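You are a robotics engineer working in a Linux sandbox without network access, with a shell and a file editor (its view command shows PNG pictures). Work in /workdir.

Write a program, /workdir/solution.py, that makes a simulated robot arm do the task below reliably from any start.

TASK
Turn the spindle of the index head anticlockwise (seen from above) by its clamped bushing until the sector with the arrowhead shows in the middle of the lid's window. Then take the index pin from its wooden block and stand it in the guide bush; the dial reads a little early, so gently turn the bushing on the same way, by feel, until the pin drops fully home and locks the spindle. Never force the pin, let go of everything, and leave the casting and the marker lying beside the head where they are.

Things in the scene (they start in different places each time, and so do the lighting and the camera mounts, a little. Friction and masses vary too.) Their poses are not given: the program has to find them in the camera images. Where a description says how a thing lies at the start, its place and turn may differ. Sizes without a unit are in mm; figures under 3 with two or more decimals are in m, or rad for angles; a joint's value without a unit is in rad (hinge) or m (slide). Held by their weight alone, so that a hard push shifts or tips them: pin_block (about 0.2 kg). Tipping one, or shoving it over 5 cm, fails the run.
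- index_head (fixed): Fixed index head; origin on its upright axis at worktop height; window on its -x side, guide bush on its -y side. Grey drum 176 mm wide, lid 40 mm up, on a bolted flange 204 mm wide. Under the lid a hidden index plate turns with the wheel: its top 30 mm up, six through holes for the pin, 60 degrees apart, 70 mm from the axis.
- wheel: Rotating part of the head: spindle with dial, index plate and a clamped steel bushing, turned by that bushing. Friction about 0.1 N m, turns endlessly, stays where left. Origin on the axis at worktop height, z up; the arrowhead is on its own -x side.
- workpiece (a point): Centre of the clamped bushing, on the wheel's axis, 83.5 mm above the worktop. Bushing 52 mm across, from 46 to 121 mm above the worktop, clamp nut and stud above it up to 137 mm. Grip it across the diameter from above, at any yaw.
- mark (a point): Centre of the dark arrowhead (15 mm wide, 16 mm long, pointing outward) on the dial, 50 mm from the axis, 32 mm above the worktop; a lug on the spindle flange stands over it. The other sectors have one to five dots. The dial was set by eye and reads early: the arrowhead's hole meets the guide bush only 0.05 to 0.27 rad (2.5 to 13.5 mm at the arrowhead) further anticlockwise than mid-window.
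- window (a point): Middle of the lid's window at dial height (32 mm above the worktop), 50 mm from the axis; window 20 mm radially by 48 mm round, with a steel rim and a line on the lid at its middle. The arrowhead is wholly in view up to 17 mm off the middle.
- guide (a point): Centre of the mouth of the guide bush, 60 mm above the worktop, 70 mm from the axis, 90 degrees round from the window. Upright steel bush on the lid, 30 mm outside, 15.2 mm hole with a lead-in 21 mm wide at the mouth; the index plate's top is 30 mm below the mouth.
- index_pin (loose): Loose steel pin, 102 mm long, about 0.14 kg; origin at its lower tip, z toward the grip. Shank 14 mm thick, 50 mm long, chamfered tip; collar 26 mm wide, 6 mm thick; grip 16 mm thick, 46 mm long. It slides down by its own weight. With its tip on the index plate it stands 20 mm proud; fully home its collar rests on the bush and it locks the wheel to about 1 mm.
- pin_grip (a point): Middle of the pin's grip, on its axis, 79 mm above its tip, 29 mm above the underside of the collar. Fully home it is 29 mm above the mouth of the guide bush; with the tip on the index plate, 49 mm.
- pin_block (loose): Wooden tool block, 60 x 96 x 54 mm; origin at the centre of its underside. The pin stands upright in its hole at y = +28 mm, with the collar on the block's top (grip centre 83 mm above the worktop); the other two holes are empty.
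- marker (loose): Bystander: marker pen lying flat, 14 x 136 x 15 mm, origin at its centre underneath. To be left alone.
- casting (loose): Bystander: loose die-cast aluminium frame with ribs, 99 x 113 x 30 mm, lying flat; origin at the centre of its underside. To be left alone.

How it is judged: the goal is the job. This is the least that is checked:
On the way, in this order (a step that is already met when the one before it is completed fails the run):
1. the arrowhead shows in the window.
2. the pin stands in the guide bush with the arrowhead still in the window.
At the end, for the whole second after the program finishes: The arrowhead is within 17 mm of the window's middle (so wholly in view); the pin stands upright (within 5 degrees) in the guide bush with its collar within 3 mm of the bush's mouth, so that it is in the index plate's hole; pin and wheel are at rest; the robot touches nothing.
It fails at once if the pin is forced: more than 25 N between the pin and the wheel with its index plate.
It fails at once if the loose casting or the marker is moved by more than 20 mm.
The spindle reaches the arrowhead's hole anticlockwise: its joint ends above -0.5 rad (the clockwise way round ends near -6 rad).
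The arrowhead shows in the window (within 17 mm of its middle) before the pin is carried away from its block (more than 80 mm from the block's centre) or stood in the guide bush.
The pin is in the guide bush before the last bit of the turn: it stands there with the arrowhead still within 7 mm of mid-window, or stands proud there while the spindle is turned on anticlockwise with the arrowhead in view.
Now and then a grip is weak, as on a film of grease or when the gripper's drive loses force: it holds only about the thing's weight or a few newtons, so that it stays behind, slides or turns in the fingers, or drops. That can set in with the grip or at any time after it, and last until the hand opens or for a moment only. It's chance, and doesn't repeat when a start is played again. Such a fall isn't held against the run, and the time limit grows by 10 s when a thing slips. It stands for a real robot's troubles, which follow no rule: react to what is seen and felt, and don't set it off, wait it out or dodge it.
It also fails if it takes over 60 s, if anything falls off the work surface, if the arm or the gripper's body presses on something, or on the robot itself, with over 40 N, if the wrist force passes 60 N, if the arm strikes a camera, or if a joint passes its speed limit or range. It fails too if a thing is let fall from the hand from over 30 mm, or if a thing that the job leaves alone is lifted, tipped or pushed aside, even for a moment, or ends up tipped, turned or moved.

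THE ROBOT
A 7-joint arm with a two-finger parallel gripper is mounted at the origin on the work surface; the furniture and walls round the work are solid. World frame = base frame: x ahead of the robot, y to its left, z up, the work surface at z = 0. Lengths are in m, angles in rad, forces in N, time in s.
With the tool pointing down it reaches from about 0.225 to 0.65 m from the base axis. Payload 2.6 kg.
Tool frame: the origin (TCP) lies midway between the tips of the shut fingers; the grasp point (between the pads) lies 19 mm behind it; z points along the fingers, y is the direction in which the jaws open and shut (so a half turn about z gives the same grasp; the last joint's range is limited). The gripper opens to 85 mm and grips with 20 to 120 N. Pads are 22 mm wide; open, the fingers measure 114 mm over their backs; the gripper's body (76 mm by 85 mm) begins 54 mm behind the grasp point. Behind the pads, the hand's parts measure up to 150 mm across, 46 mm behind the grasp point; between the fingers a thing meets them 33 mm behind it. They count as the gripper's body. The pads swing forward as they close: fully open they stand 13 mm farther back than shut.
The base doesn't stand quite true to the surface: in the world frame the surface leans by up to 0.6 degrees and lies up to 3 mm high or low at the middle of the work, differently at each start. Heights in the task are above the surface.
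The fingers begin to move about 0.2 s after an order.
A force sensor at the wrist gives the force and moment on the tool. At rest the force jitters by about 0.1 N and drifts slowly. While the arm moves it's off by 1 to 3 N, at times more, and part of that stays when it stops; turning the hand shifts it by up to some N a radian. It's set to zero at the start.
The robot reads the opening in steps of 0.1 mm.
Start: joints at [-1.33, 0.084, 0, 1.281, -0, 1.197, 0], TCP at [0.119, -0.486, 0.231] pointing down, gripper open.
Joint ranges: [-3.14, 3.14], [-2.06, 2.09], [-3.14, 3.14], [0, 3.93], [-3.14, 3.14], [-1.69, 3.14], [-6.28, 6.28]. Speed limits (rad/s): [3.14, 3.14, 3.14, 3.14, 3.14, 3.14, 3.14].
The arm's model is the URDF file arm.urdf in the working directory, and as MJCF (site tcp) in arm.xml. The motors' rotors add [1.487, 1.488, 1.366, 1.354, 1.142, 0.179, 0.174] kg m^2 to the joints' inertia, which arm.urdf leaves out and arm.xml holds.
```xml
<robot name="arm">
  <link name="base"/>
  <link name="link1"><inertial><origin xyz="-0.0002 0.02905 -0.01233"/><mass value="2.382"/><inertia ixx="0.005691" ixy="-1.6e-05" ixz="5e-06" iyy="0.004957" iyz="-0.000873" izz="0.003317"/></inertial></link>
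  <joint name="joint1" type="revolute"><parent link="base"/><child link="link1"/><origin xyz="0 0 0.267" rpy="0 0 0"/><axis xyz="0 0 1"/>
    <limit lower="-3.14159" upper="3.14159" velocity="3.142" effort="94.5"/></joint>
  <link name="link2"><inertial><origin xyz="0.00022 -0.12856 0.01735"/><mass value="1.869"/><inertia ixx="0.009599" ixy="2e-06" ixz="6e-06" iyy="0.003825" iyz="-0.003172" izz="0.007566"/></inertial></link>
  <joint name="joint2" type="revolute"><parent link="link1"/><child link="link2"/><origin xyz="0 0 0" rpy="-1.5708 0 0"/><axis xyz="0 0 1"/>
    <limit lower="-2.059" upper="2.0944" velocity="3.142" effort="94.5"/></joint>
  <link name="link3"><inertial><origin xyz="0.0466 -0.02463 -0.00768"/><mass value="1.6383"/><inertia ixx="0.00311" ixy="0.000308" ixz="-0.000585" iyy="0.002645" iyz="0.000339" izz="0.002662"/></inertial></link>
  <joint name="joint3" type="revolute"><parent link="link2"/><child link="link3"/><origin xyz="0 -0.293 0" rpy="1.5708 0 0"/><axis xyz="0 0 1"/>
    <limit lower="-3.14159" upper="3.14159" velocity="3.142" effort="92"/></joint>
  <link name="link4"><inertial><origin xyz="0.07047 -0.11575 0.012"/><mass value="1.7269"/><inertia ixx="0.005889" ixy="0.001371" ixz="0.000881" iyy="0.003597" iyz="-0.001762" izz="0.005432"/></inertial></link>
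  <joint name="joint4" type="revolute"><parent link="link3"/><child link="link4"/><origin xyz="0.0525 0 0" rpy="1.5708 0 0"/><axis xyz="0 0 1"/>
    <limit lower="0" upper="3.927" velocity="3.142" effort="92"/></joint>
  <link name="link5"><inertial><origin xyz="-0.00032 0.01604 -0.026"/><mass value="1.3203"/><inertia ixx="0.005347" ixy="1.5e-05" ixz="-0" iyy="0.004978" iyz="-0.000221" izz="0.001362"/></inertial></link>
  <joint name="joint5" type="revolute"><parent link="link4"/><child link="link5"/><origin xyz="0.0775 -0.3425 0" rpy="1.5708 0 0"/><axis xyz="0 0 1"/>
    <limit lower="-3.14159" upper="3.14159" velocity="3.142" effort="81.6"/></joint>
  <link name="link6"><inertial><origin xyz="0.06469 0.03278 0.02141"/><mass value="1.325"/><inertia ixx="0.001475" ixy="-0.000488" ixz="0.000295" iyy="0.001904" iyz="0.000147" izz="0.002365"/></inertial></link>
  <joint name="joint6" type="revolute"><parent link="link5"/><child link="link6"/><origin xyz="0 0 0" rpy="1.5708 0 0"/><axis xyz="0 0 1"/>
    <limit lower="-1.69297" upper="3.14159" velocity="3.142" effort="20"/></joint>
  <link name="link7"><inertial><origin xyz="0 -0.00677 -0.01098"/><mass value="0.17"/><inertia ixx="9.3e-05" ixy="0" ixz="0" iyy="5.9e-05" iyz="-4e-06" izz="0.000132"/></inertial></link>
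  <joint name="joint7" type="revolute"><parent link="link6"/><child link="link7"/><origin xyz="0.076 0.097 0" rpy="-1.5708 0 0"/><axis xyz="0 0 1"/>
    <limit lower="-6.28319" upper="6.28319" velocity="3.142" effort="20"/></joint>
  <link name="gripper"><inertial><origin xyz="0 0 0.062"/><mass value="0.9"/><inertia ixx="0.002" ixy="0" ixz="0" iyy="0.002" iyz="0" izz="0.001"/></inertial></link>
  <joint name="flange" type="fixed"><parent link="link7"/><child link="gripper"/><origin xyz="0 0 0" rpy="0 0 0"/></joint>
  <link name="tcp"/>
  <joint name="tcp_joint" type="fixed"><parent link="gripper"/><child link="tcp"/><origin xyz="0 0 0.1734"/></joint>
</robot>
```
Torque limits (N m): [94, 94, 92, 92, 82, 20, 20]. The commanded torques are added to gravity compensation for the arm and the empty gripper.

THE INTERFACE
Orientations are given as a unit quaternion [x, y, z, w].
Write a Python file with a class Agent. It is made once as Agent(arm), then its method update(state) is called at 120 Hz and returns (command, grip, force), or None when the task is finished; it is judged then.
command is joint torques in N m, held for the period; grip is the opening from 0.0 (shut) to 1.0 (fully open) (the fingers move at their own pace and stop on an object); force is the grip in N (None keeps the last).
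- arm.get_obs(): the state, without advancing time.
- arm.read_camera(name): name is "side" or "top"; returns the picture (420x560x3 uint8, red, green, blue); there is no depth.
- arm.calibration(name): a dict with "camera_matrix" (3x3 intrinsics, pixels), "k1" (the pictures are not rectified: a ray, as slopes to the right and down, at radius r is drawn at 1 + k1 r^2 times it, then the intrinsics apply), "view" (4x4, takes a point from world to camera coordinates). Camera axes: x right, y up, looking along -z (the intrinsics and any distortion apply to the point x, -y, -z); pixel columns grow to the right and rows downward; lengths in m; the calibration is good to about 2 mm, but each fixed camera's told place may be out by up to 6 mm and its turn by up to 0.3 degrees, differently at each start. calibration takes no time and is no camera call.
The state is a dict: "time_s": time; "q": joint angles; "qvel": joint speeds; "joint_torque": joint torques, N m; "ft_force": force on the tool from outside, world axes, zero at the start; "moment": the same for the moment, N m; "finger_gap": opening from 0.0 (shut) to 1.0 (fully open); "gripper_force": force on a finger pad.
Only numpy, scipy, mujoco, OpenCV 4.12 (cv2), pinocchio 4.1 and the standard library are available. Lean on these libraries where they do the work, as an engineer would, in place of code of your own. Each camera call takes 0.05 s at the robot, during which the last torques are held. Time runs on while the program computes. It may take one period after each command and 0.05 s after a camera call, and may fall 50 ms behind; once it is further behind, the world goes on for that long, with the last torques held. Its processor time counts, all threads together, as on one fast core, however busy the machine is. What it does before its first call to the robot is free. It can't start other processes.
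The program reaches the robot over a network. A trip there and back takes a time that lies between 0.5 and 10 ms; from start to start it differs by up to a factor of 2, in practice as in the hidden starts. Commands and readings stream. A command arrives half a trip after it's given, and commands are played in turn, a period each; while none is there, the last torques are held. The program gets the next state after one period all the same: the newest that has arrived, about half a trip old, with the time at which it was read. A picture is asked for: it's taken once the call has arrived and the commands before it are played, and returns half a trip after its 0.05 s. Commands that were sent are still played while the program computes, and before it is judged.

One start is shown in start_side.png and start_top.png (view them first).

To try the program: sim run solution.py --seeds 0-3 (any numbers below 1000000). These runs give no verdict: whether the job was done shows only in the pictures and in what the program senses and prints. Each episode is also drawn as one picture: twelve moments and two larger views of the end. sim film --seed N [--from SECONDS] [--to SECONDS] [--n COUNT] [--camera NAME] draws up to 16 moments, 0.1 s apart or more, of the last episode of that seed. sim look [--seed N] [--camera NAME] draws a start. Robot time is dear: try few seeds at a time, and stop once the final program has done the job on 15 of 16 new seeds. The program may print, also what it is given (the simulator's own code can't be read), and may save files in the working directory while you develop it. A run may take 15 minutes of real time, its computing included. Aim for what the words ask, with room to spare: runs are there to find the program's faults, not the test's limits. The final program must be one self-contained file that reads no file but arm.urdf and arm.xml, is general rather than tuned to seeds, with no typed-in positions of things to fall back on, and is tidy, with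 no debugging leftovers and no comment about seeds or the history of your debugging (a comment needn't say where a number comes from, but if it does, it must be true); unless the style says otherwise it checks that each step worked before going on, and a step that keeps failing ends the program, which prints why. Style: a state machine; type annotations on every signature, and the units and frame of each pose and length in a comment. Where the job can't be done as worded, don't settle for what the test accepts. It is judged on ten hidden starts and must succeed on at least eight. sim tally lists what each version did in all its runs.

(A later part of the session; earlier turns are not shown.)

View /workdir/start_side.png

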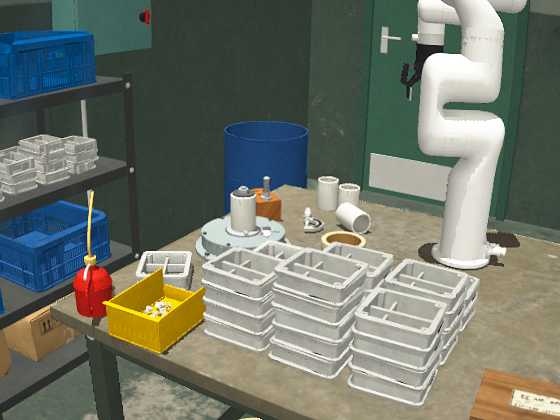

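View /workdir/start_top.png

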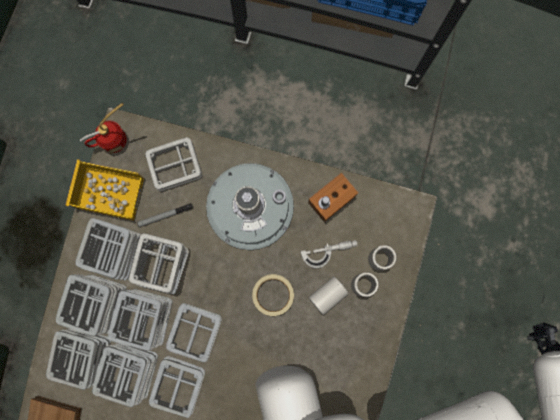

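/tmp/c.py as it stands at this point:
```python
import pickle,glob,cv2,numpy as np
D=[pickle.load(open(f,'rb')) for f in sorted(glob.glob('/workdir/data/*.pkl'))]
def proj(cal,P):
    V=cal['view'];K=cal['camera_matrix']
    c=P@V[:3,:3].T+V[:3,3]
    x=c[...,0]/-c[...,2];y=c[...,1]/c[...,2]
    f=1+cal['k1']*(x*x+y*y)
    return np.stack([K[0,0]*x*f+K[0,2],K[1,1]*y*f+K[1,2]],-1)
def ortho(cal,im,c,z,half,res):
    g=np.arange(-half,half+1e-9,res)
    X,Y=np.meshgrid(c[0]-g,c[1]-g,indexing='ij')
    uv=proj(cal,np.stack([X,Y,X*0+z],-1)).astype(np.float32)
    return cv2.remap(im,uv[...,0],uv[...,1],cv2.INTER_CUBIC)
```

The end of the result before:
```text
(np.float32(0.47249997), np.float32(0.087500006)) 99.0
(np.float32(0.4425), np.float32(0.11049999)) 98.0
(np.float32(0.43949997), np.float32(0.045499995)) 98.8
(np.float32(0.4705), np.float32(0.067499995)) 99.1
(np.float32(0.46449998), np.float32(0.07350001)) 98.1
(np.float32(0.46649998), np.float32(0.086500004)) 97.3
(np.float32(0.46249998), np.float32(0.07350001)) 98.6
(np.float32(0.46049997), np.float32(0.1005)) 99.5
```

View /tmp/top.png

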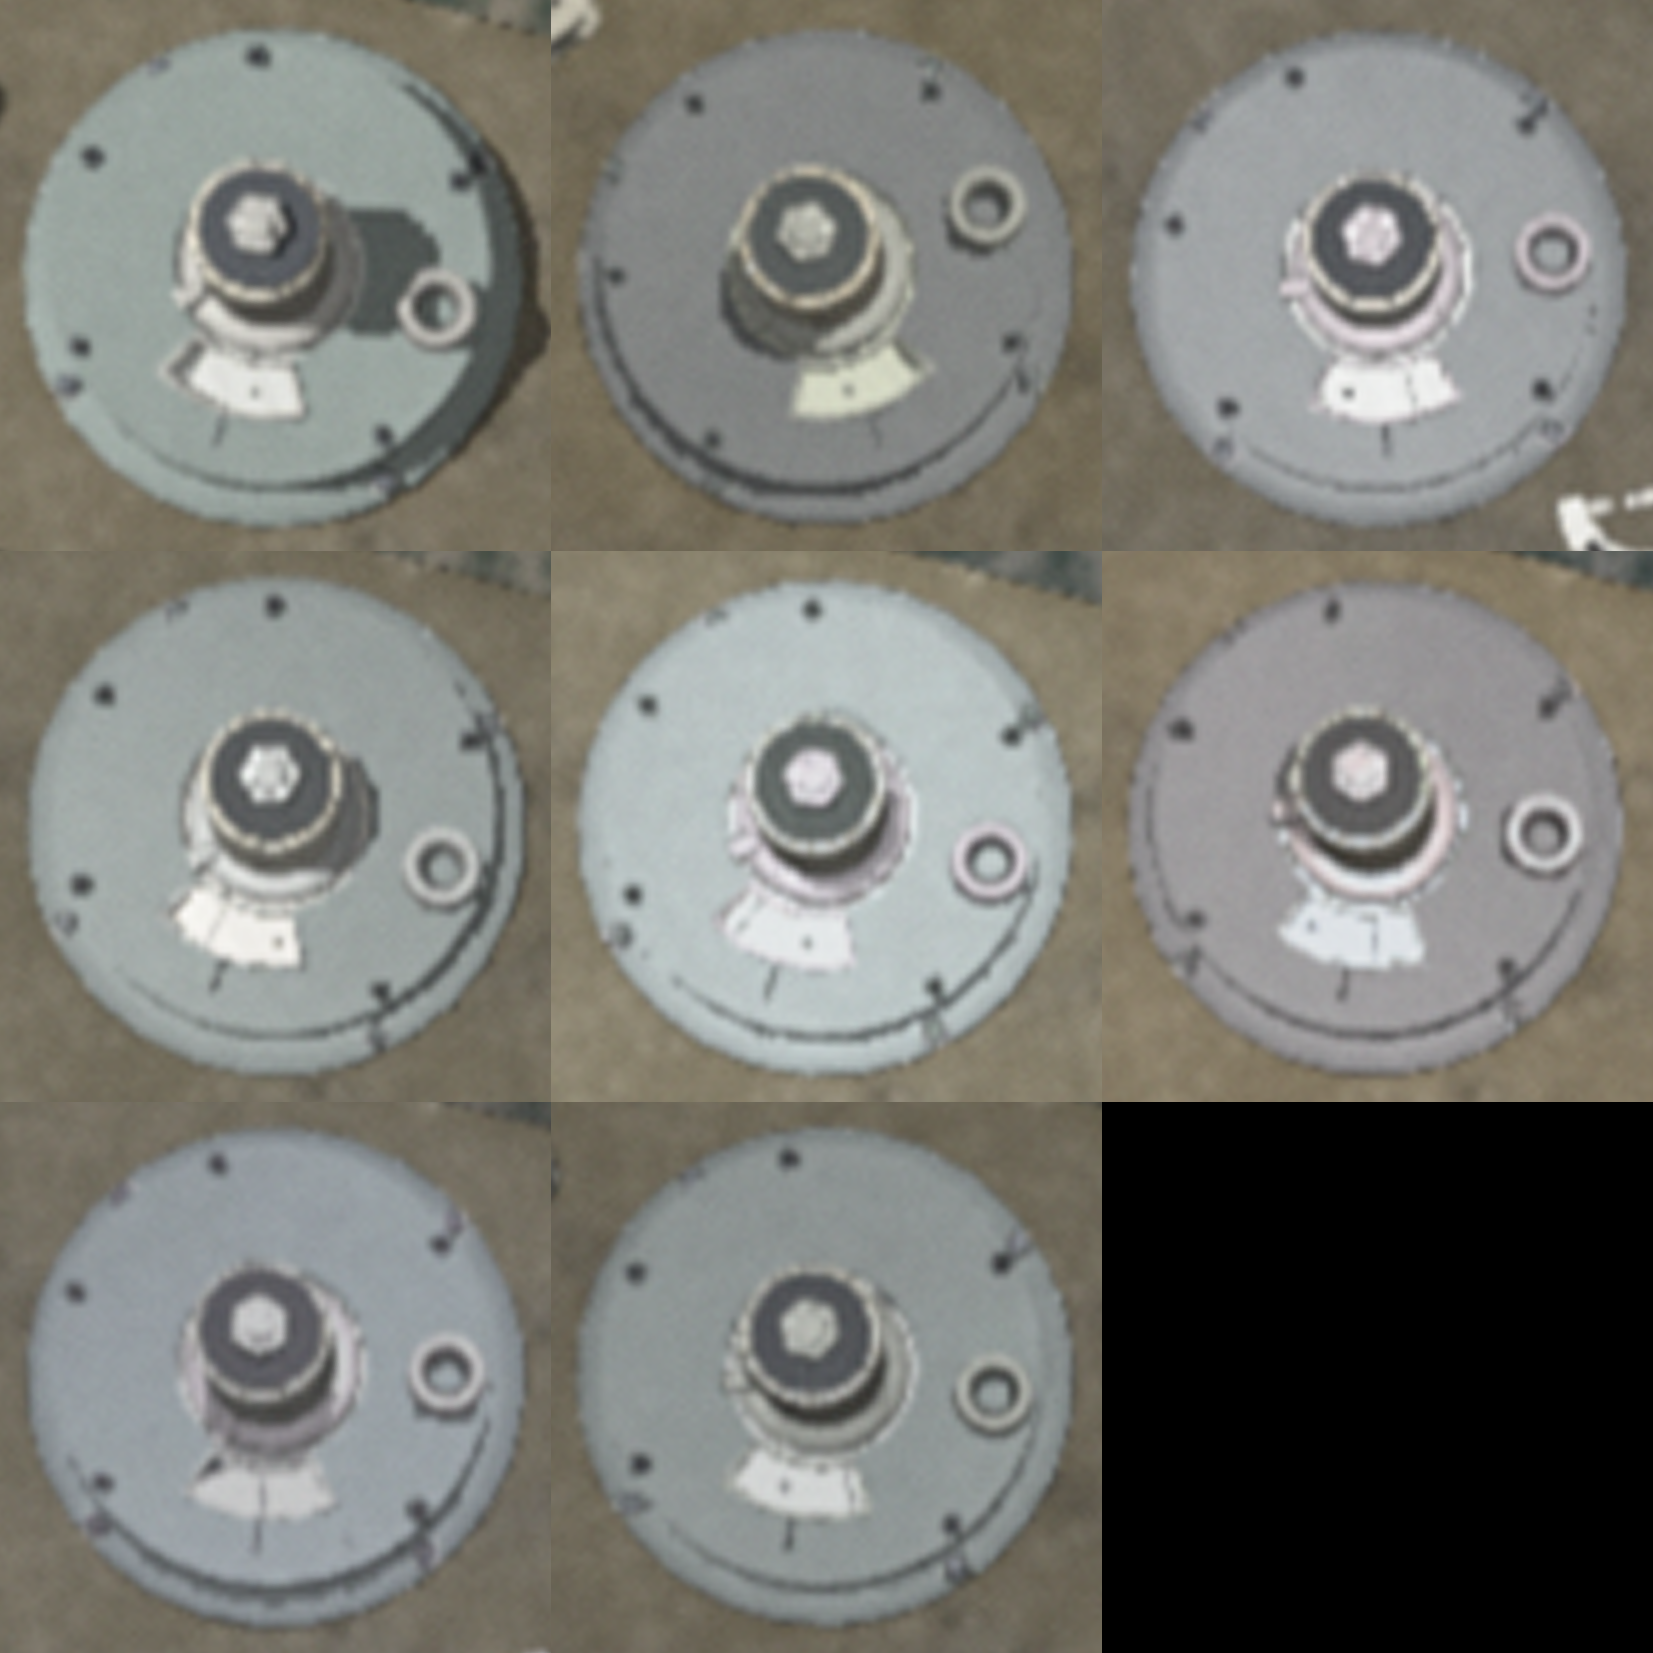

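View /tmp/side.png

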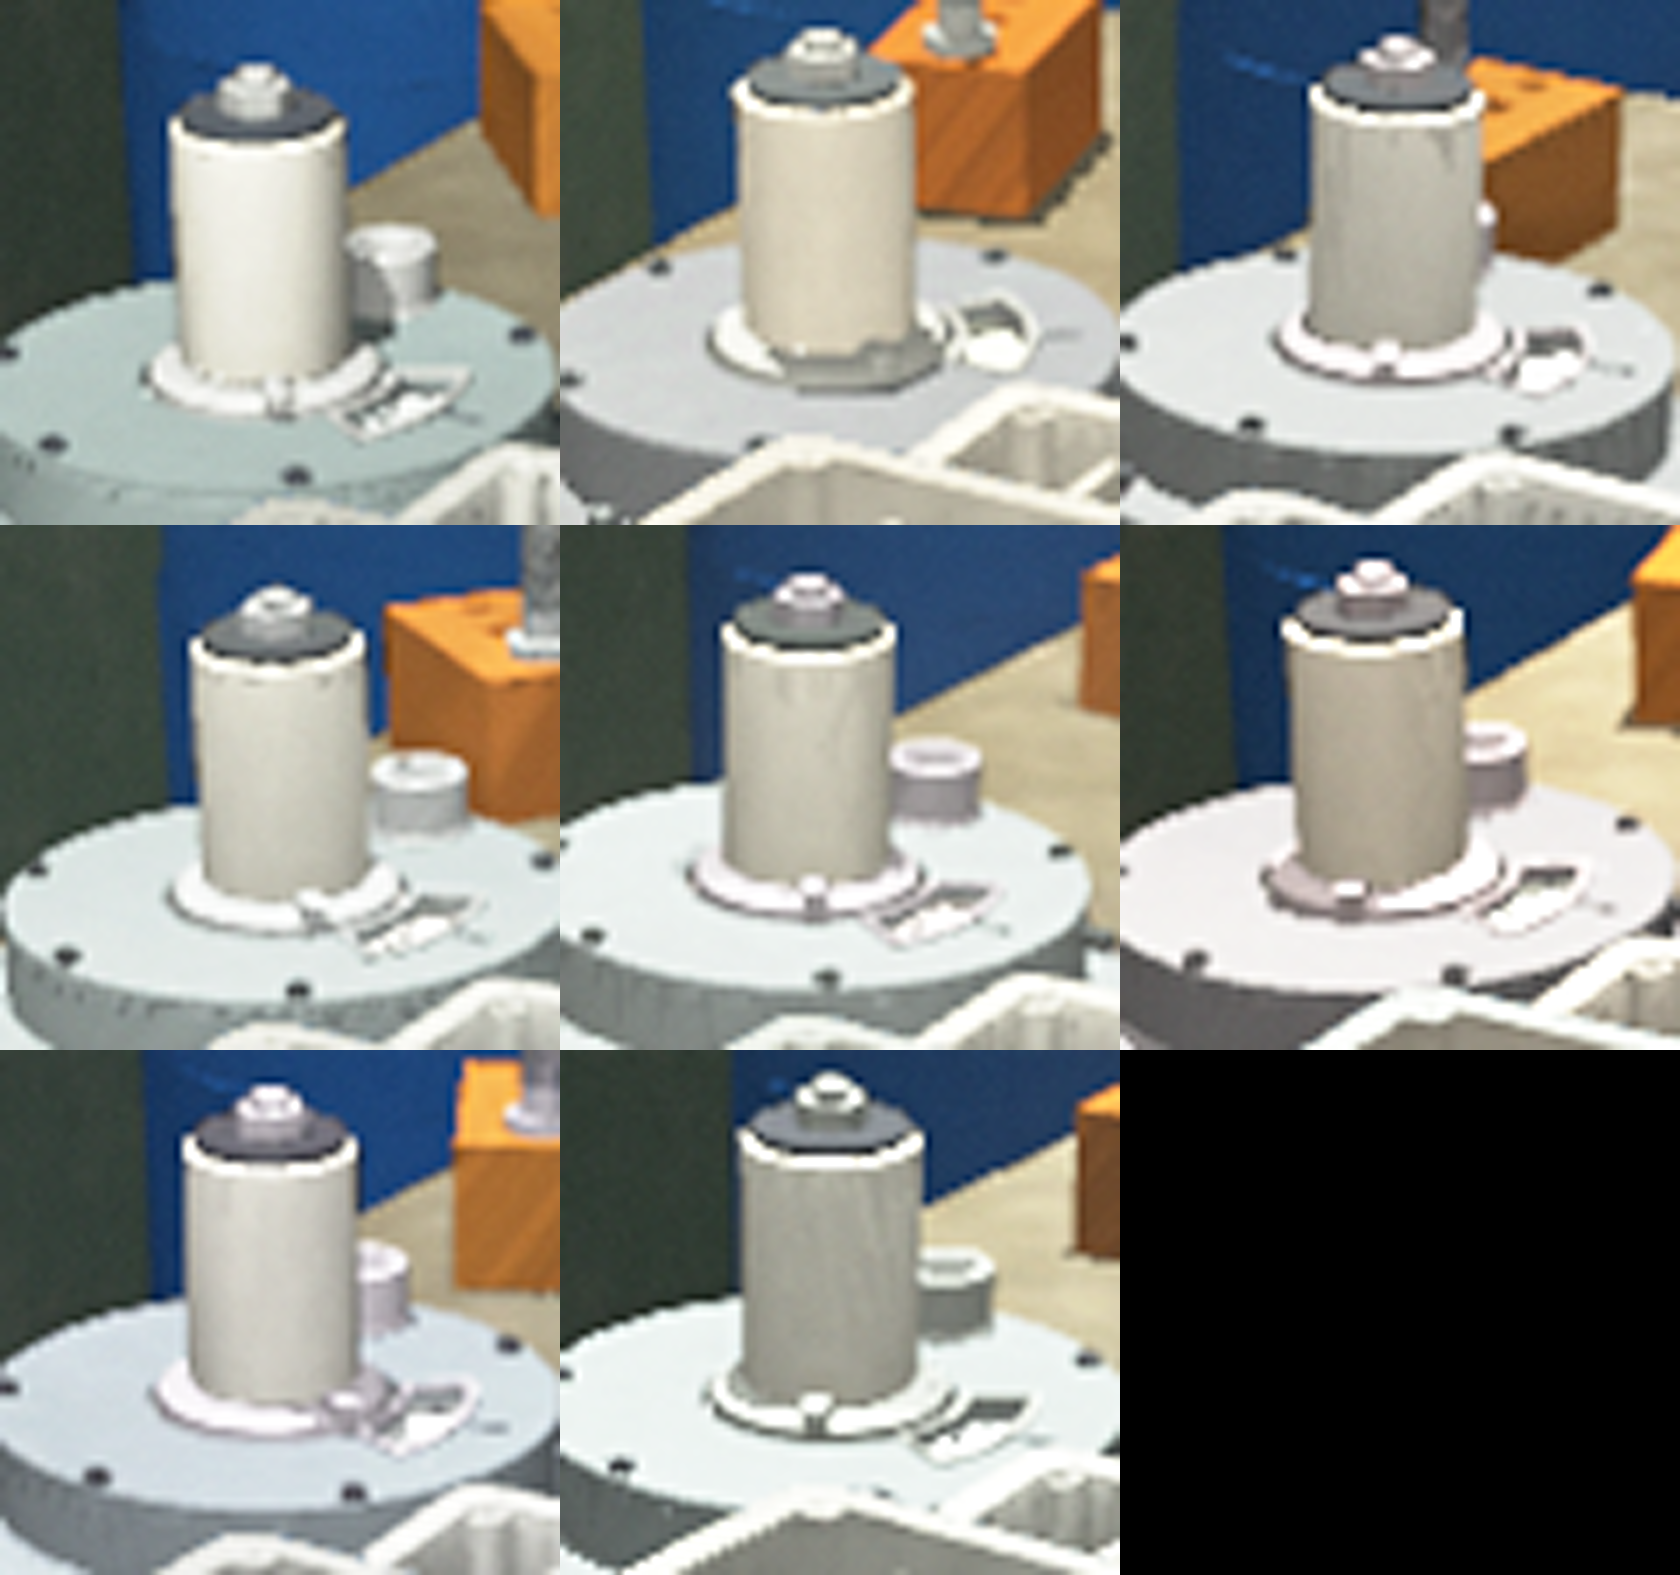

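```bash
cd /workdir; cat > /tmp/v2.py <<'E'
import sys;sys.path.insert(0,'/tmp')
from c import *
from scipy import ndimage as ni
C=[(.4725,.0875),(.4425,.1105),(.4395,.0455),(.4705,.0675),(.4645,.0735),(.4665,.0865),(.4625,.0735),(.4605,.1005)]
S=[[(258,56),(92,157),(80,346),(384,436),(461,181)],[(931,91),(694,104),(615,275),(712,440),(1011,343)],[(1526,124),(1295,77),(1175,224),(1228,407),(1542,388)],[(274,606),(104,694),(82,884),(380,991),(471,741)],[(812,609),(647,705),(632,894),(935,987),(1012,736)],[(1548,707),(1332,610),(1182,730),(1195,919),(1507,967)],[(441,1244),(218,1164),(76,1292),(103,1482),(417,1509)],[(1001,1264),(789,1158),(636,1272),(641,1464),(952,1524)]]
G=[(437,309),(987,207),(1552,252),(440,867),(990,860),(1544,832),(447,1374),(992,1391)]
out=[]
for i,d in enumerate(D):
    f=lambda p:np.array([C[i][0]+.11-(p[1]-551*(i//3))*.0004,C[i][1]+.11-(p[0]-551*(i%3))*.0004])
    P=np.array([f(p) for p in S[i]])
    A=np.c_[2*P,np.ones(5)];s=np.linalg.lstsq(A,(P**2).sum(1),rcond=None)[0];c=s[:2]
    cam=np.linalg.inv(d['top']['cal']['view'])[:3,3]
    g=f(G[i]);g=cam[:2]+(g-cam[:2])*(cam[2]-.06)/(cam[2]-.04)
    yaw=np.arctan2(*(g-c)[::-1])+np.pi/2
    print(c.round(4),np.sqrt(s[2]+c@c).round(4),np.linalg.norm(g-c).round(4),round(yaw,3),np.sort(np.degrees(np.arctan2(*(P-c).T[::-1])-yaw)%360).round(1))
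    im=np.mean(d['top']['im'],0).astype(np.uint8)
    r,a=np.meshgrid(np.arange(.03,.075,.00025),np.arange(-.65,.65,.005),indexing='ij')
    uv=proj(d['top']['cal'],np.stack([c[0]-r*np.cos(yaw+a),c[1]-r*np.sin(yaw+a),r*0+.032],-1)).astype(np.float32)
    out.append(cv2.resize(cv2.remap(im,uv[...,0],uv[...,1],cv2.INTER_CUBIC)[...,::-1],None,fx=2,fy=2))
out.append(out[0]*0)
cv2.imwrite('/tmp/top.png',np.vstack([np.hstack(out[i:i+3]) for i in(0,3,6)]))
T=[ortho(d['top']['cal'],d['top']['im'][0],(.46,-.17),.054,.13,.0005)[...,::-1] for d in D];T.append(T[0]*0)
cv2.imwrite('/tmp/side.png',np.vstack([np.hstack(T[i:i+3]) for i in(0,3,6)]))
E
python /tmp/v2.py
```

View /tmp/top.png

View /tmp/side.png

```text
[0.4773 0.0894] 0.083 0.0702 -0.311 [ 21.2  77.1 131.4 231.1 311. ]
[0.4464 0.1126] 0.0823 0.0698 0.298 [ 21.1  75.6 131.  230.7 310.6]
[0.4433 0.0456] 0.0822 0.0695 0.036 [ 21.4  76.3 131.5 231.4 311.4]
[0.4761 0.0672] 0.0829 0.0698 -0.363 [ 21.3  76.3 131.1 231.  310.8]
[0.469  0.0752] 0.0824 0.0701 -0.3 [ 19.9  75.1 129.9 230.5 309.7]
[0.472  0.0889] 0.0824 0.0702 -0.159 [ 20.   75.6 130.4 230.4 309.9]
[0.4682 0.075 ] 0.0827 0.0707 -0.106 [ 21.1  76.2 131.4 231.  311. ]
[0.466  0.1025] 0.0827 0.0699 -0.201 [ 20.4  75.3 130.8 230.7 310.4]
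```

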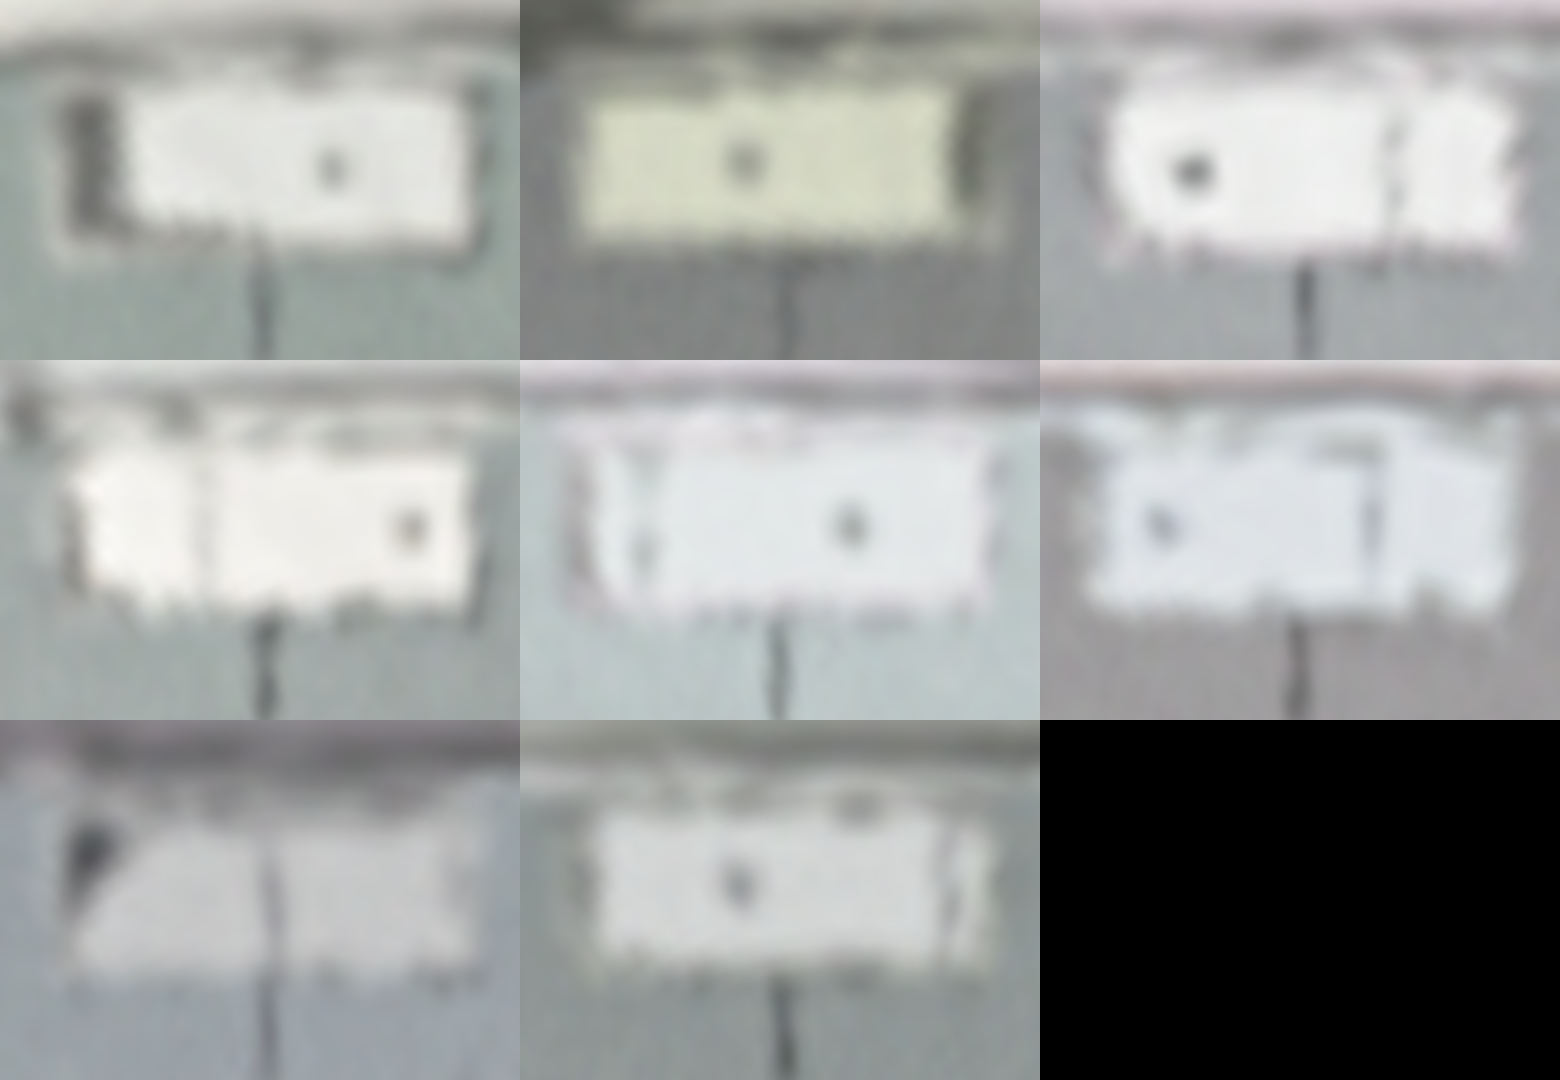

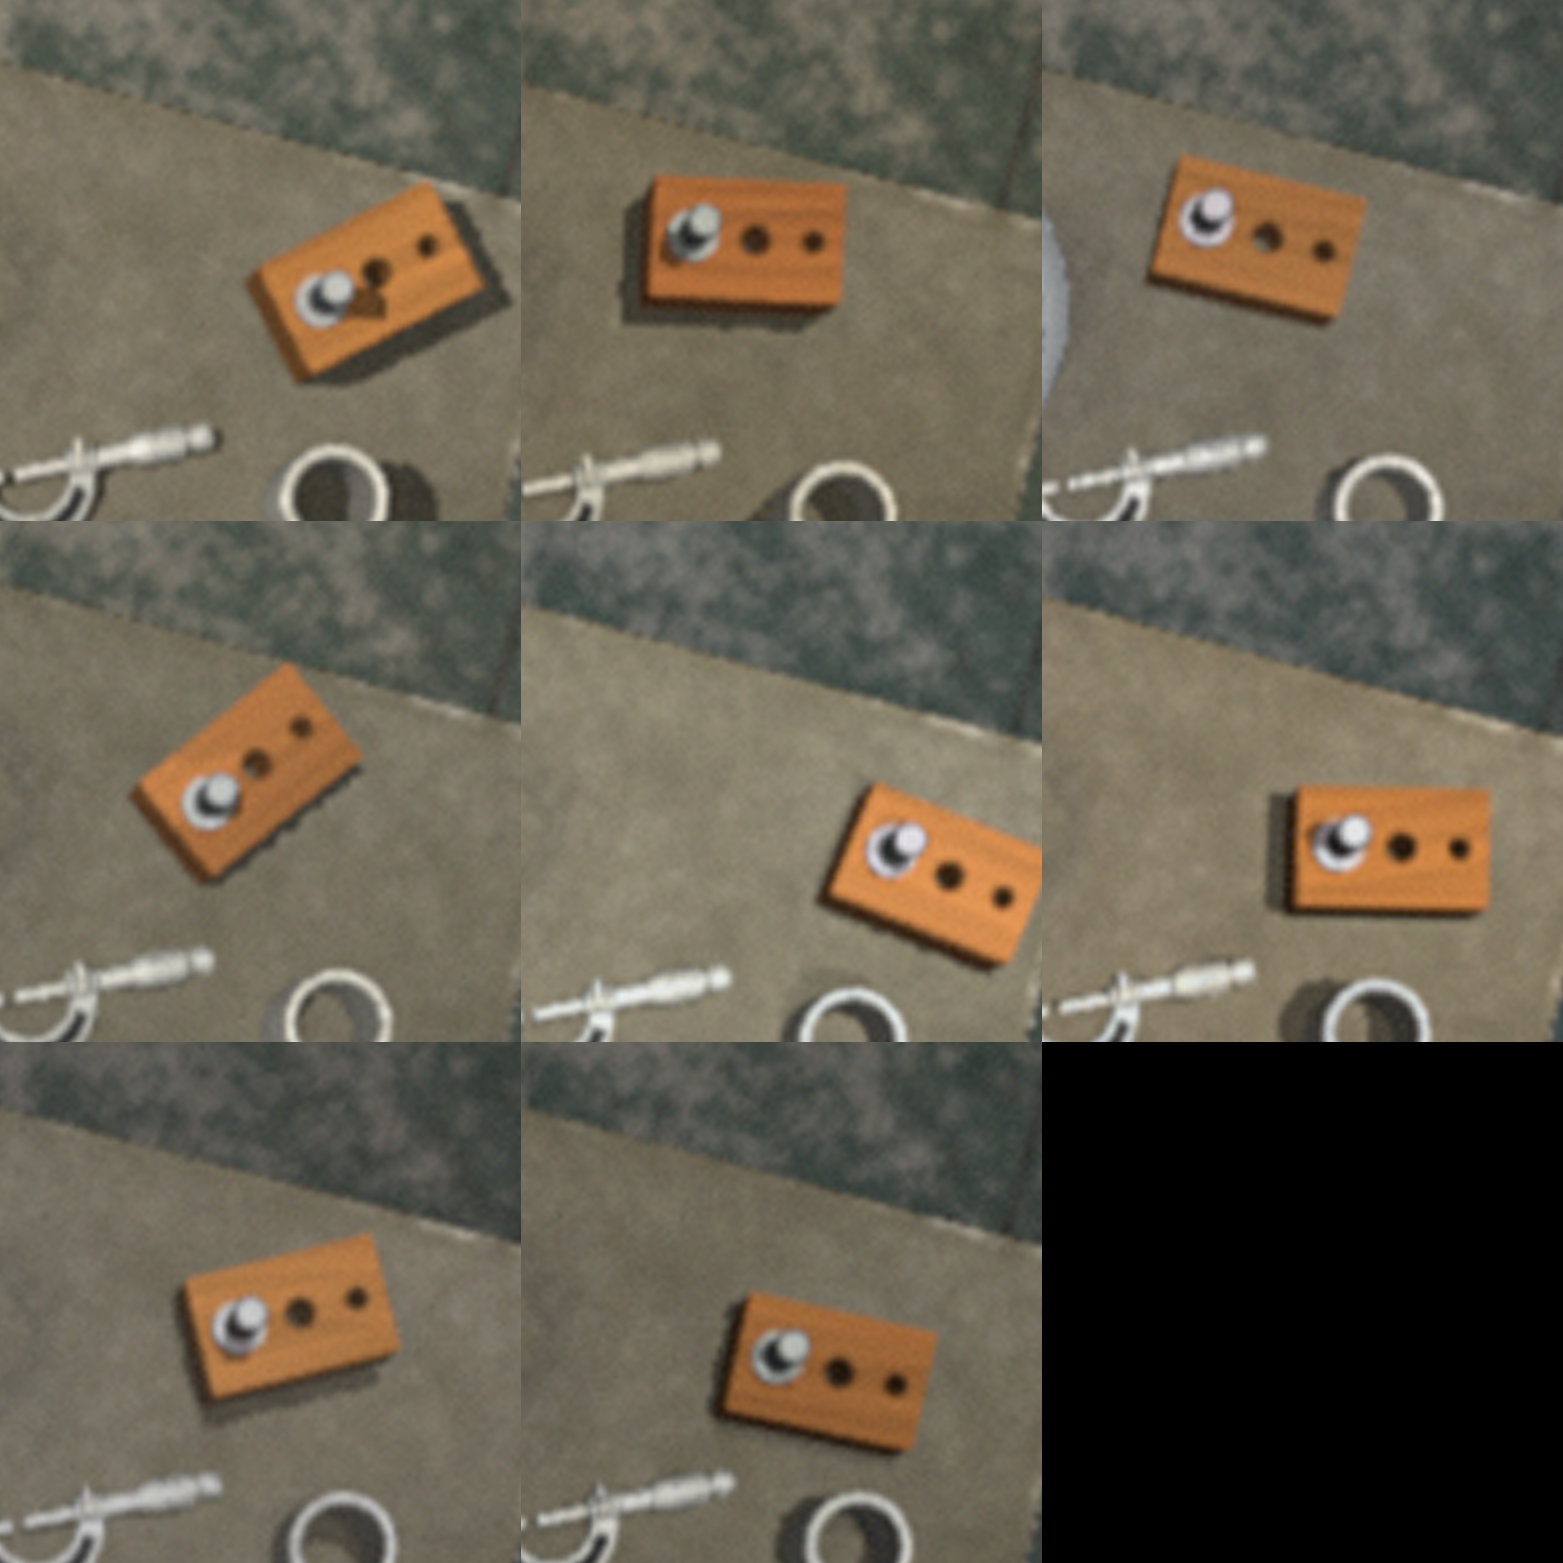

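```bash
cd /workdir; cat > ident.py <<'E'
import numpy as np, mujoco, pickle, time
class Agent:
    def __init__(s, arm):
        s.m=mujoco.MjModel.from_xml_path('arm.xml');s.m.opt.gravity[:]=0;s.d=mujoco.MjData(s.m);s.k=0;s.L=[];s.I=np.zeros(7)
    def update(s, st):
        if s.k==0:s.q0=st['q'].copy()
        t=s.k/120;s.k+=1
        w=np.array([2.1,2.6,1.7,2.3,3,1.9,2.8]);A=np.array([.15,-.08,.08,.12,.15,.15,.5])
        q=s.q0+A*(1-np.cos(w*t));v=A*w*np.sin(w*t);a=A*w*w*np.cos(w*t)
        s.d.qpos[:]=st['q'];s.d.qvel[:]=st['qvel'];mujoco.mj_forward(s.m,s.d)
        s.d.qacc[:]=a+400*(q-st['q'])+32*(v-st['qvel']);tau=np.zeros(7);mujoco.mj_inverse(s.m,s.d);tau=s.d.qfrc_inverse.copy()
        s.L.append(dict(st,tau=tau,qr=q,vr=v,t=t))
        if t>6:
            pickle.dump(s.L,open(f'/workdir/id_{int(time.time()*1000)}.pkl','wb'));return None
        return tau,(0. if 1<t<3.5 else 1.),40.
E
sim run ident.py --seeds 0-1; cat > /tmp/i.py <<'E'
import pickle,glob,numpy as np,mujoco
from scipy.signal import savgol_filter as sg
np.set_printoptions(precision=3,suppress=True,linewidth=150)
m=mujoco.MjModel.from_xml_path('arm.xml');m.opt.gravity[:]=0;d=mujoco.MjData(m)
for f in glob.glob('id_*.pkl'):
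    L=pickle.load(open(f,'rb'));g=lambda k:np.array([l[k] for l in L])
    print('dt',(g('time_s')-g('t'))[::100]);q,v,tau=g('q'),g('qvel'),g('tau');a=sg(v,15,3,deriv=1,delta=1/120,axis=0)
    R=[]
    for i in range(len(L)):
        d.qpos[:]=q[i];d.qvel[:]=v[i];d.qacc[:]=a[i];mujoco.mj_inverse(m,d);R.append(tau[max(i-2,0)]-d.qfrc_inverse)
    R=np.array(R)
    for j in range(7):
        k=np.abs(v[:,j])>.03;A=np.c_[np.sign(v[k,j]),v[k,j],np.ones(k.sum()),a[k,j]];s=np.linalg.lstsq(A,R[k,j],rcond=None)[0];print(j,s,(A@s-R[k,j]).std().round(3),np.abs(g('qr')-q)[:,j].max().round(4))
    print(g('finger_gap')[120:260:8],g('gripper_force')[120:260:8],g('finger_gap')[420:560:8]);print(g('ft_force')[::60].T,g('moment')[::60].T)
E
python /tmp/i.py
```

```bash
cd /workdir; mkdir -p parts; cat > parts/a_vision.py <<'E'
"""Index the dividing head: turn the arrowhead into the window, stand the pin, turn on until it locks.

Units are m, rad, N and s. Positions are in the world (robot base) frame unless a comment says
otherwise; heights of things are above the worktop. Angles about z are anticlockwise from above.
"""
from __future__ import annotations

from collections import Counter
from dataclasses import dataclass
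from enum import Enum, auto
from typing import Any, Callable, Generator, Optional

import cv2
import mujoco
import numpy as np
from scipy.spatial.transform import Rotation

Array = np.ndarray

# Index head: radii from its axis and heights above the worktop (m), angles in its own frame (rad).
LID_Z = 0.040
SCREW_Z, SCREW_RADIUS = 0.042, 0.0825
SCREW_ANGLES = np.radians([20.0, 75.0, 130.0, 230.0, 310.0])
WASHER_Z = 0.124
STUD_TOP_Z = 0.137
DIAL_Z, DIAL_RADIUS = 0.032, 0.050
SECTOR = np.pi / 3
GUIDE_Z, GUIDE_RADIUS = 0.060, 0.070
PLATE_Z = 0.030
BUSHING_WIDTH = 0.052

# Pin: lengths along it from its tip, and widths (m). Block: height and top face (m, m^2).
PIN_LENGTH, PIN_SHANK, PIN_COLLAR_TOP = 0.102, 0.050, 0.056
PIN_GRIP_WIDTH, PIN_COLLAR_WIDTH = 0.016, 0.026
BLOCK_Z, BLOCK_AREA = 0.054, 0.060 * 0.096

REACH = 0.65  # m from the base axis


def heading(angle: float | Array) -> Array:
    """Horizontal unit vector(s) at an angle (rad) from the world's x axis."""
    return np.stack([np.cos(angle), np.sin(angle)], axis=-1)


def disc(distance: Array, radius: float, blur: float = 0.0012) -> Array:
    """Soft-edged disc: 1 where distance < radius, 0 beyond (all in m)."""
    return 0.5 + 0.5 * np.tanh((radius - distance) / blur)


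def square_grid(half: float, step: float) -> Array:
    """Offsets (x, y) in m covering a square of side 2 * half; rows run along x, columns along y."""
    ticks = step * np.arange(-round(half / step), round(half / step) + 1)
    return np.stack(np.meshgrid(ticks, ticks, indexing="ij"), axis=-1)


@dataclass
class Head:
    """Pose of the index head as the top camera sees it."""

    axis: Array  # (x, y), m, world frame
    yaw: float  # rad, world frame

    @property
    def guide(self) -> Array:
        """Centre (x, y) of the guide bush, m, world frame."""
        return self.axis + GUIDE_RADIUS * heading(self.yaw - np.pi / 2)


class View:
    """A picture with its calibration, sampled on horizontal planes of the world."""

    def __init__(self, picture: Array, calibration: dict[str, Any]) -> None:
        self.rgb = picture.astype(np.float32)
        self.grey = self.rgb.mean(axis=2)
        self.intrinsics = np.asarray(calibration["camera_matrix"], float)
        self.distortion = np.array([calibration["k1"], 0.0, 0.0, 0.0])
        view = np.asarray(calibration["view"], float)
        self.to_camera = np.diag([1.0, -1.0, -1.0]) @ view[:3]  # world to OpenCV camera axes
        self.eye = np.linalg.inv(view)[:3, 3]  # m, world frame

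    def sample(self, image: Array, xy: Array, z: float) -> Array:
        """Values of image at a 2-D array of world points (x, y) at height z (m)."""
        points = xy @ self.to_camera[:, :2].T + self.to_camera[:, 2] * z + self.to_camera[:, 3]
        slopes = points[..., :2] / points[..., 2:]
        slopes *= 1.0 + self.distortion[0] * np.sum(slopes**2, axis=-1, keepdims=True)
        pixels = slopes * np.diag(self.intrinsics)[:2] + self.intrinsics[:2, 2]
        return cv2.remap(image, pixels.astype(np.float32), None, cv2.INTER_CUBIC,
                         borderMode=cv2.BORDER_REPLICATE)

    def along_ray(self, xy: Array, z_from: float, z_to: float) -> Array:
        """Where the ray through world point (xy, z_from) meets height z_to (all in m)."""
        return self.eye[:2] + (xy - self.eye[:2]) * (self.eye[2] - z_to) / (self.eye[2] - z_from)


def reachable_grid(step: float) -> Array:
    """World points (x, y), step m apart, covering what the arm can reach ahead of it."""
    return np.stack(np.meshgrid(np.arange(0.15, REACH + 0.05, step), np.arange(-REACH, REACH, step),
                                indexing="ij"), axis=-1)


def match(image: Array, template: Array) -> Array:
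    """Normalised correlation of a template centred on each pixel of image."""
    rows, columns = template.shape[0] // 2, template.shape[1] // 2
    scores = cv2.matchTemplate(image, template.astype(np.float32), cv2.TM_CCOEFF_NORMED)
    return np.pad(scores, ((rows, rows), (columns, columns)), constant_values=-1.0)


def peak(scores: Array) -> tuple[int, int]:
    """Row and column of the highest score."""
    return np.unravel_index(np.argmax(scores), scores.shape)


def fit_screws(view: View, head: Head) -> tuple[Head, float]:
    """Refine the head's pose on its lid screws; also returns the fit's RMS error (m)."""
    patch = square_grid(0.009, 0.0005)
    spot = -disc(np.linalg.norm(square_grid(0.005, 0.0005), axis=-1), 0.003)
    model = SCREW_RADIUS * heading(SCREW_ANGLES)
    seen = []
    for guess in head.axis + SCREW_RADIUS * heading(SCREW_ANGLES + head.yaw):
        scores = match(view.sample(view.grey, guess + patch, SCREW_Z), spot)
        seen.append(guess + patch[peak(scores)])
    seen = np.array(seen)
    fits = []
    for left_out in (None, *range(len(seen))):  # a shadow or a flange bolt may spoil one screw
        used = [i for i in range(len(seen)) if i != left_out]
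        a, b = model[used] @ [1, 1j], seen[used] @ [1, 1j]
        turn = np.vdot(a - a.mean(), b - b.mean())
        turn /= abs(turn)
        axis = b.mean() - turn * a.mean()
        error = float(np.sqrt(np.mean(np.abs(axis + turn * a - b) ** 2)))
        fits.append((Head(np.array([axis.real, axis.imag]), float(np.angle(turn))), error))
    return fits[0] if fits[0][1] < 0.001 else min(fits, key=lambda fit: fit[1])


def find_head(view: View) -> Optional[Head]:
    """Find the dark washer on the bushing, then the lid's five screws round it."""
    step = 0.002
    grid = reachable_grid(step)
    radius = np.linalg.norm(square_grid(0.026, step), axis=-1)
    washer = disc(radius, 0.010) - disc(radius, 0.0225)
    scores = match(view.sample(view.grey, grid, WASHER_Z), washer)
    dark_spots = cv2.morphologyEx(view.grey, cv2.MORPH_BLACKHAT, np.ones((5, 5), np.uint8))
    dark_spots = cv2.GaussianBlur(dark_spots, (0, 0), 0.8)
    yaws = np.radians(np.arange(-180.0, 180.0))
    screws = SCREW_RADIUS * heading(yaws[:, None] + SCREW_ANGLES)
    for _ in range(6):
        axis = grid[peak(scores)]
        scores[np.linalg.norm(grid - axis, axis=-1) < 0.03] = -1.0
        darkness = np.sqrt(view.sample(dark_spots, axis + screws, SCREW_Z).clip(0.0))
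        head, error = fit_screws(view, Head(axis, yaws[np.argmax(darkness.sum(axis=1))]))
        if error < 0.0012 and np.linalg.norm(head.axis - axis) < 0.004:
            return head
    return None


def read_dial(view: View, head: Head) -> tuple[Optional[float], bool]:
    """The arrowhead's angle past mid-window (rad, None if unreadable), and whether it is in view.

    While the arrowhead is under the lid, the one-dot sector ahead of it and the sector lines give
    the angle.
    """
    step, half = 0.005, 76  # rad per column; columns either side of mid-window
    radii = np.arange(0.0445, 0.0565, 0.0005)[:, None]
    angles = step * np.arange(-half, half + 1)
    strip = view.sample(view.grey, head.axis - radii[..., None] * heading(head.yaw + angles), DIAL_Z)
    strip /= np.percentile(strip, 90)

    def best(image: Array, pattern: Array, dial_angles: Array) -> tuple[float, float]:
        scores = cv2.matchTemplate(pattern.astype(np.float32), image, cv2.TM_CCOEFF_NORMED)[0]
        return float(-dial_angles[np.argmax(scores) + half]), float(scores.max())

    on_dial = step * np.arange(-half - 66, half + 67)  # rad from the arrowhead
    along, across = radii * np.cos(on_dial), np.abs(radii * np.sin(on_dial))
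    arrowhead = disc(across, 0.0075 * (DIAL_RADIUS + 0.008 - along) / 0.016)
    angle, score = best(strip, -arrowhead, on_dial)
    if score > 0.7 and np.percentile(strip, 5) < 0.55:
        return angle, True

    on_dial = step * np.arange(-half + 66, half + 311)
    from_line = radii * (on_dial % SECTOR - SECTOR / 2)
    from_dot = np.hypot(radii * (on_dial - SECTOR), radii - DIAL_RADIUS)
    marks = 0.4 * np.exp(-0.5 * (from_line / 0.0013) ** 2) + np.exp(-0.5 * (from_dot / 0.0017) ** 2)
    thin_marks = cv2.morphologyEx(strip, cv2.MORPH_BLACKHAT, np.ones((1, 33), np.uint8))
    angle, score = best(thin_marks, marks, on_dial)
    return (angle if score > 0.45 else None), False


def match_standing_pin(view: View, near: Array, tip_z: float, span: float) -> tuple[Array, float]:
    """Axis (x, y) and match score of a pin standing within span of near, its tip at tip_z (m)."""
    step, half = 0.0004, 0.024
    collar_z = tip_z + PIN_COLLAR_TOP
    lean = view.along_ray(near, tip_z + PIN_LENGTH, collar_z) - near
    offsets = square_grid(half, step)
    up = (offsets @ lean / (lean @ lean)).clip(0.0, 1.0)
    side = disc(np.linalg.norm(offsets - up[..., None] * lean, axis=-1), PIN_GRIP_WIDTH / 2)
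    top = disc(np.linalg.norm(offsets - lean, axis=-1), PIN_GRIP_WIDTH / 2)
    collar = disc(np.linalg.norm(offsets, axis=-1), PIN_COLLAR_WIDTH / 2)
    template = np.maximum(top, 0.8 * collar * (1.0 - side) + 0.15 * side)
    grid = near + square_grid(half + span, step)
    scores = match(view.sample(np.ascontiguousarray(view.rgb[..., 2]), grid, collar_z), template)
    return grid[peak(scores)], float(scores.max())


def find_pin_in_block(view: View) -> Optional[Array]:
    """Axis (x, y) in m, world frame, of the pin standing in the orange wooden block."""
    step = 0.002
    grid = reachable_grid(step)
    rgb = view.sample(view.rgb, grid, BLOCK_Z).clip(0, 255)
    hue, saturation, _ = cv2.split(cv2.cvtColor(rgb, cv2.COLOR_RGB2HSV))
    wood = ((hue > 8) & (hue < 40) & (saturation > 0.5)).astype(np.uint8)
    for outline in cv2.findContours(wood, cv2.RETR_EXTERNAL, cv2.CHAIN_APPROX_SIMPLE)[0]:
        hull = cv2.convexHull(outline)
        if not 0.8 < cv2.contourArea(hull) * step**2 / BLOCK_AREA < 1.6:
            continue
        inside = cv2.erode(cv2.fillConvexPoly(np.zeros_like(wood), hull, 1), np.ones((5, 5), np.uint8))
        steel = cv2.GaussianBlur(rgb[..., 2] * inside, (0, 0), 4.0)
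        axis, score = match_standing_pin(view, grid[peak(steel)], BLOCK_Z - PIN_SHANK, 0.010)
        if score > 0.7:
            return axis
    return None
E
cat > /tmp/t.py <<'E'
import sys,time;sys.path[:0]=['/tmp','/workdir/parts']
from c import D
from a_vision import *
for d in D:
  for im in d['top']['im']:
    t=time.process_time();v=View(im,d['top']['cal']);h=find_head(v);t1=time.process_time();r=read_dial(v,h);p=find_pin_in_block(v)
    print(h.axis.round(4),round(h.yaw,3),round(fit_screws(v,h)[1],4),r,p.round(4),round(match_standing_pin(v,p,.004,.003)[1],2),round(t1-t,3),round(time.process_time()-t1,3))
E
python /tmp/t.py
```

```text
seed 0: ran (7.31 s)
  peaks (forces smoothed over 0.04 s; joint_speed as a share of its limit): {'wrist_N': 3.38, 'joint_speed': 0.44}
seed 1: ran (7.31 s)
  peaks (forces smoothed over 0.04 s; joint_speed as a share of its limit): {'wrist_N': 3.38, 'joint_speed': 0.44}
seed 0 drawn, picture: /workdir/pics/film_10_0.png
seed 1 drawn, picture: /workdir/pics/film_10_1.png
2 run
dt [ 0. -0.  0.  0. -0.  0.  0. -0.]
0 [-0.001  0.426  0.001 -0.036] 0.068 0.0001
1 [ 0.004  0.506 -0.001 -0.048] 0.088 0.0001
2 [-0.004  0.38   0.001  0.017] 0.066 0.0001
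3 [ 0.     0.384  0.001 -0.004] 0.062 0.0001
4 [ 0.     0.303  0.    -0.02 ] 0.033 0.0001
5 [ 0.002  0.092 -0.001 -0.013] 0.008 0.0003
6 [ 0.     0.101 -0.    -0.004] 0.005 0.0011
[1.    1.    1.    1.    0.922 0.818 0.706 0.589 0.469 0.347 0.221 0.098 0.005 0.    0.    0.    0.    0.   ] [0. 0. 0. 0. 0. 0. 0. 0. 0. 0. 0. 0. 0. 0. 0. 0. 0. 0.] [0.    0.    0.    0.    0.098 0.215 0.331 0.448 0.564 0.68  0.793 0.899 0.992 1.    1.    1.    1.    1.   ]
[[ 0.    -0.773 -0.301 -0.036  0.428  0.751 -2.404 -1.843 -0.829  0.463 -0.643 -0.828 -2.267]
 [ 0.     1.54  -0.475  0.214  0.511  0.847 -0.697  0.286  0.602  1.222 -0.713 -0.989 -1.709]
 [ 0.     1.059  1.703  0.09  -0.889 -0.403 -0.52  -0.054 -0.285  1.206  0.435 -0.286  1.057]] [[ 0.003 -0.001  0.007 -0.001 -0.046 -0.065 -0.002  0.102  0.098 -0.033 -0.14  -0.088  0.044]
 [-0.007  0.078  0.132  0.064 -0.03   0.031  0.14   0.123  0.067 -0.003  0.044  0.064  0.057]
 [ 0.002 -0.005 -0.009  0.001  0.012  0.006 -0.01  -0.018 -0.006  0.003 -0.001 -0.007 -0.007]]
dt [ 0. -0.  0.  0. -0.  0.  0. -0.]
0 [ 0.002  0.414  0.001 -0.033] 0.068 0.0001
1 [ 0.001  0.524 -0.002 -0.043] 0.086 0.0001
2 [-0.002  0.374 -0.     0.013] 0.067 0.0001
3 [-0.004  0.401  0.001 -0.004] 0.057 0.0001
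4 [-0.001  0.309 -0.    -0.02 ] 0.032 0.0001
5 [ 0.002  0.093 -0.001 -0.013] 0.007 0.0003
6 [ 0.     0.1   -0.    -0.004] 0.005 0.0012
[1.    1.    1.    1.    0.922 0.818 0.706 0.589 0.469 0.347 0.221 0.098 0.005 0.    0.    0.    0.    0.   ] [0. 0. 0. 0. 0. 0. 0. 0. 0. 0. 0. 0. 0. 0. 0. 0. 0. 0.] [0.    0.    0.    0.    0.098 0.215 0.331 0.448 0.564 0.68  0.793 0.899 0.992 1.    1.    1.    1.    1.   ]
[[ 0.    -0.089  1.218  1.072 -0.062 -0.854 -0.507  1.377 -1.24  -0.146  1.273 -0.498  1.893]
 [ 0.    -0.233  0.078  1.582 -0.259 -0.062 -2.946 -0.157  0.742  0.108 -0.567 -1.329  0.588]
 [ 0.     0.618 -0.176  0.477  0.381 -0.708  0.764 -0.507 -0.045 -0.921  0.164  0.228  1.307]] [[-0.002 -0.005 -0.007  0.006 -0.04  -0.076 -0.008  0.087  0.097 -0.035 -0.142 -0.097  0.048]
 [-0.001  0.067  0.113  0.057 -0.012  0.029  0.111  0.111  0.057  0.027  0.035  0.044  0.031]
 [-0.003  0.    -0.004  0.016  0.004  0.017  0.005  0.001 -0.     0.002  0.001  0.     0.005]]
```

```text
[0.4768 0.0894] -0.286 0.0005 (-0.89, False) [ 0.4392 -0.1996] 0.92 0.149 0.051
[0.4768 0.0894] -0.286 0.0005 (-0.895, False) [ 0.4392 -0.1996] 0.92 0.047 0.058
[0.446  0.1122] 0.315 0.0005 (-1.16, False) [ 0.4724 -0.1256] 0.92 0.045 0.056
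[0.4462 0.1123] 0.316 0.0004 (-1.165, False) [ 0.4724 -0.1256] 0.92 0.045 0.053
[0.4427 0.0457] 0.059 0.0003 (-1.345, False) [ 0.4788 -0.1212] 0.95 0.047 0.053
[0.4427 0.0456] 0.06 0.0003 (-1.35, False) [ 0.4788 -0.1212] 0.95 0.045 0.053
[0.4757 0.067 ] -0.343 0.0006 (-0.685, False) [ 0.4488 -0.1432] 0.92 0.046 0.053
[0.4756 0.0671] -0.342 0.0004 (-0.685, False) [ 0.4488 -0.1432] 0.92 0.045 0.053
[0.4688 0.0748] -0.299 0.0004 (-0.88, False) [ 0.4244 -0.2244] 0.93 0.044 0.057
[0.4688 0.0748] -0.299 0.0004 (-0.88, False) [ 0.4244 -0.2244] 0.93 0.051 0.059
[0.4714 0.0887] -0.155 0.0003 (-1.405, False) [ 0.4276 -0.188 ] 0.92 0.044 0.051
[0.4713 0.0887] -0.155 0.0004 (-1.405, False) [ 0.4276 -0.1884] 0.92 0.047 0.056
[0.4676 0.0752] -0.086 0.0004 (-0.51, False) [ 0.4472 -0.1588] 0.93 0.046 0.051
[0.4676 0.0751] -0.086 0.0004 (-0.515, False) [ 0.4472 -0.1588] 0.93 0.05 0.061
[0.4658 0.1023] -0.191 0.0003 (-1.17, False) [ 0.4316 -0.1676] 0.94 0.051 0.054
[0.4658 0.1024] -0.191 0.0004 (-1.17, False) [ 0.4316 -0.1676] 0.94 0.046 0.054
```

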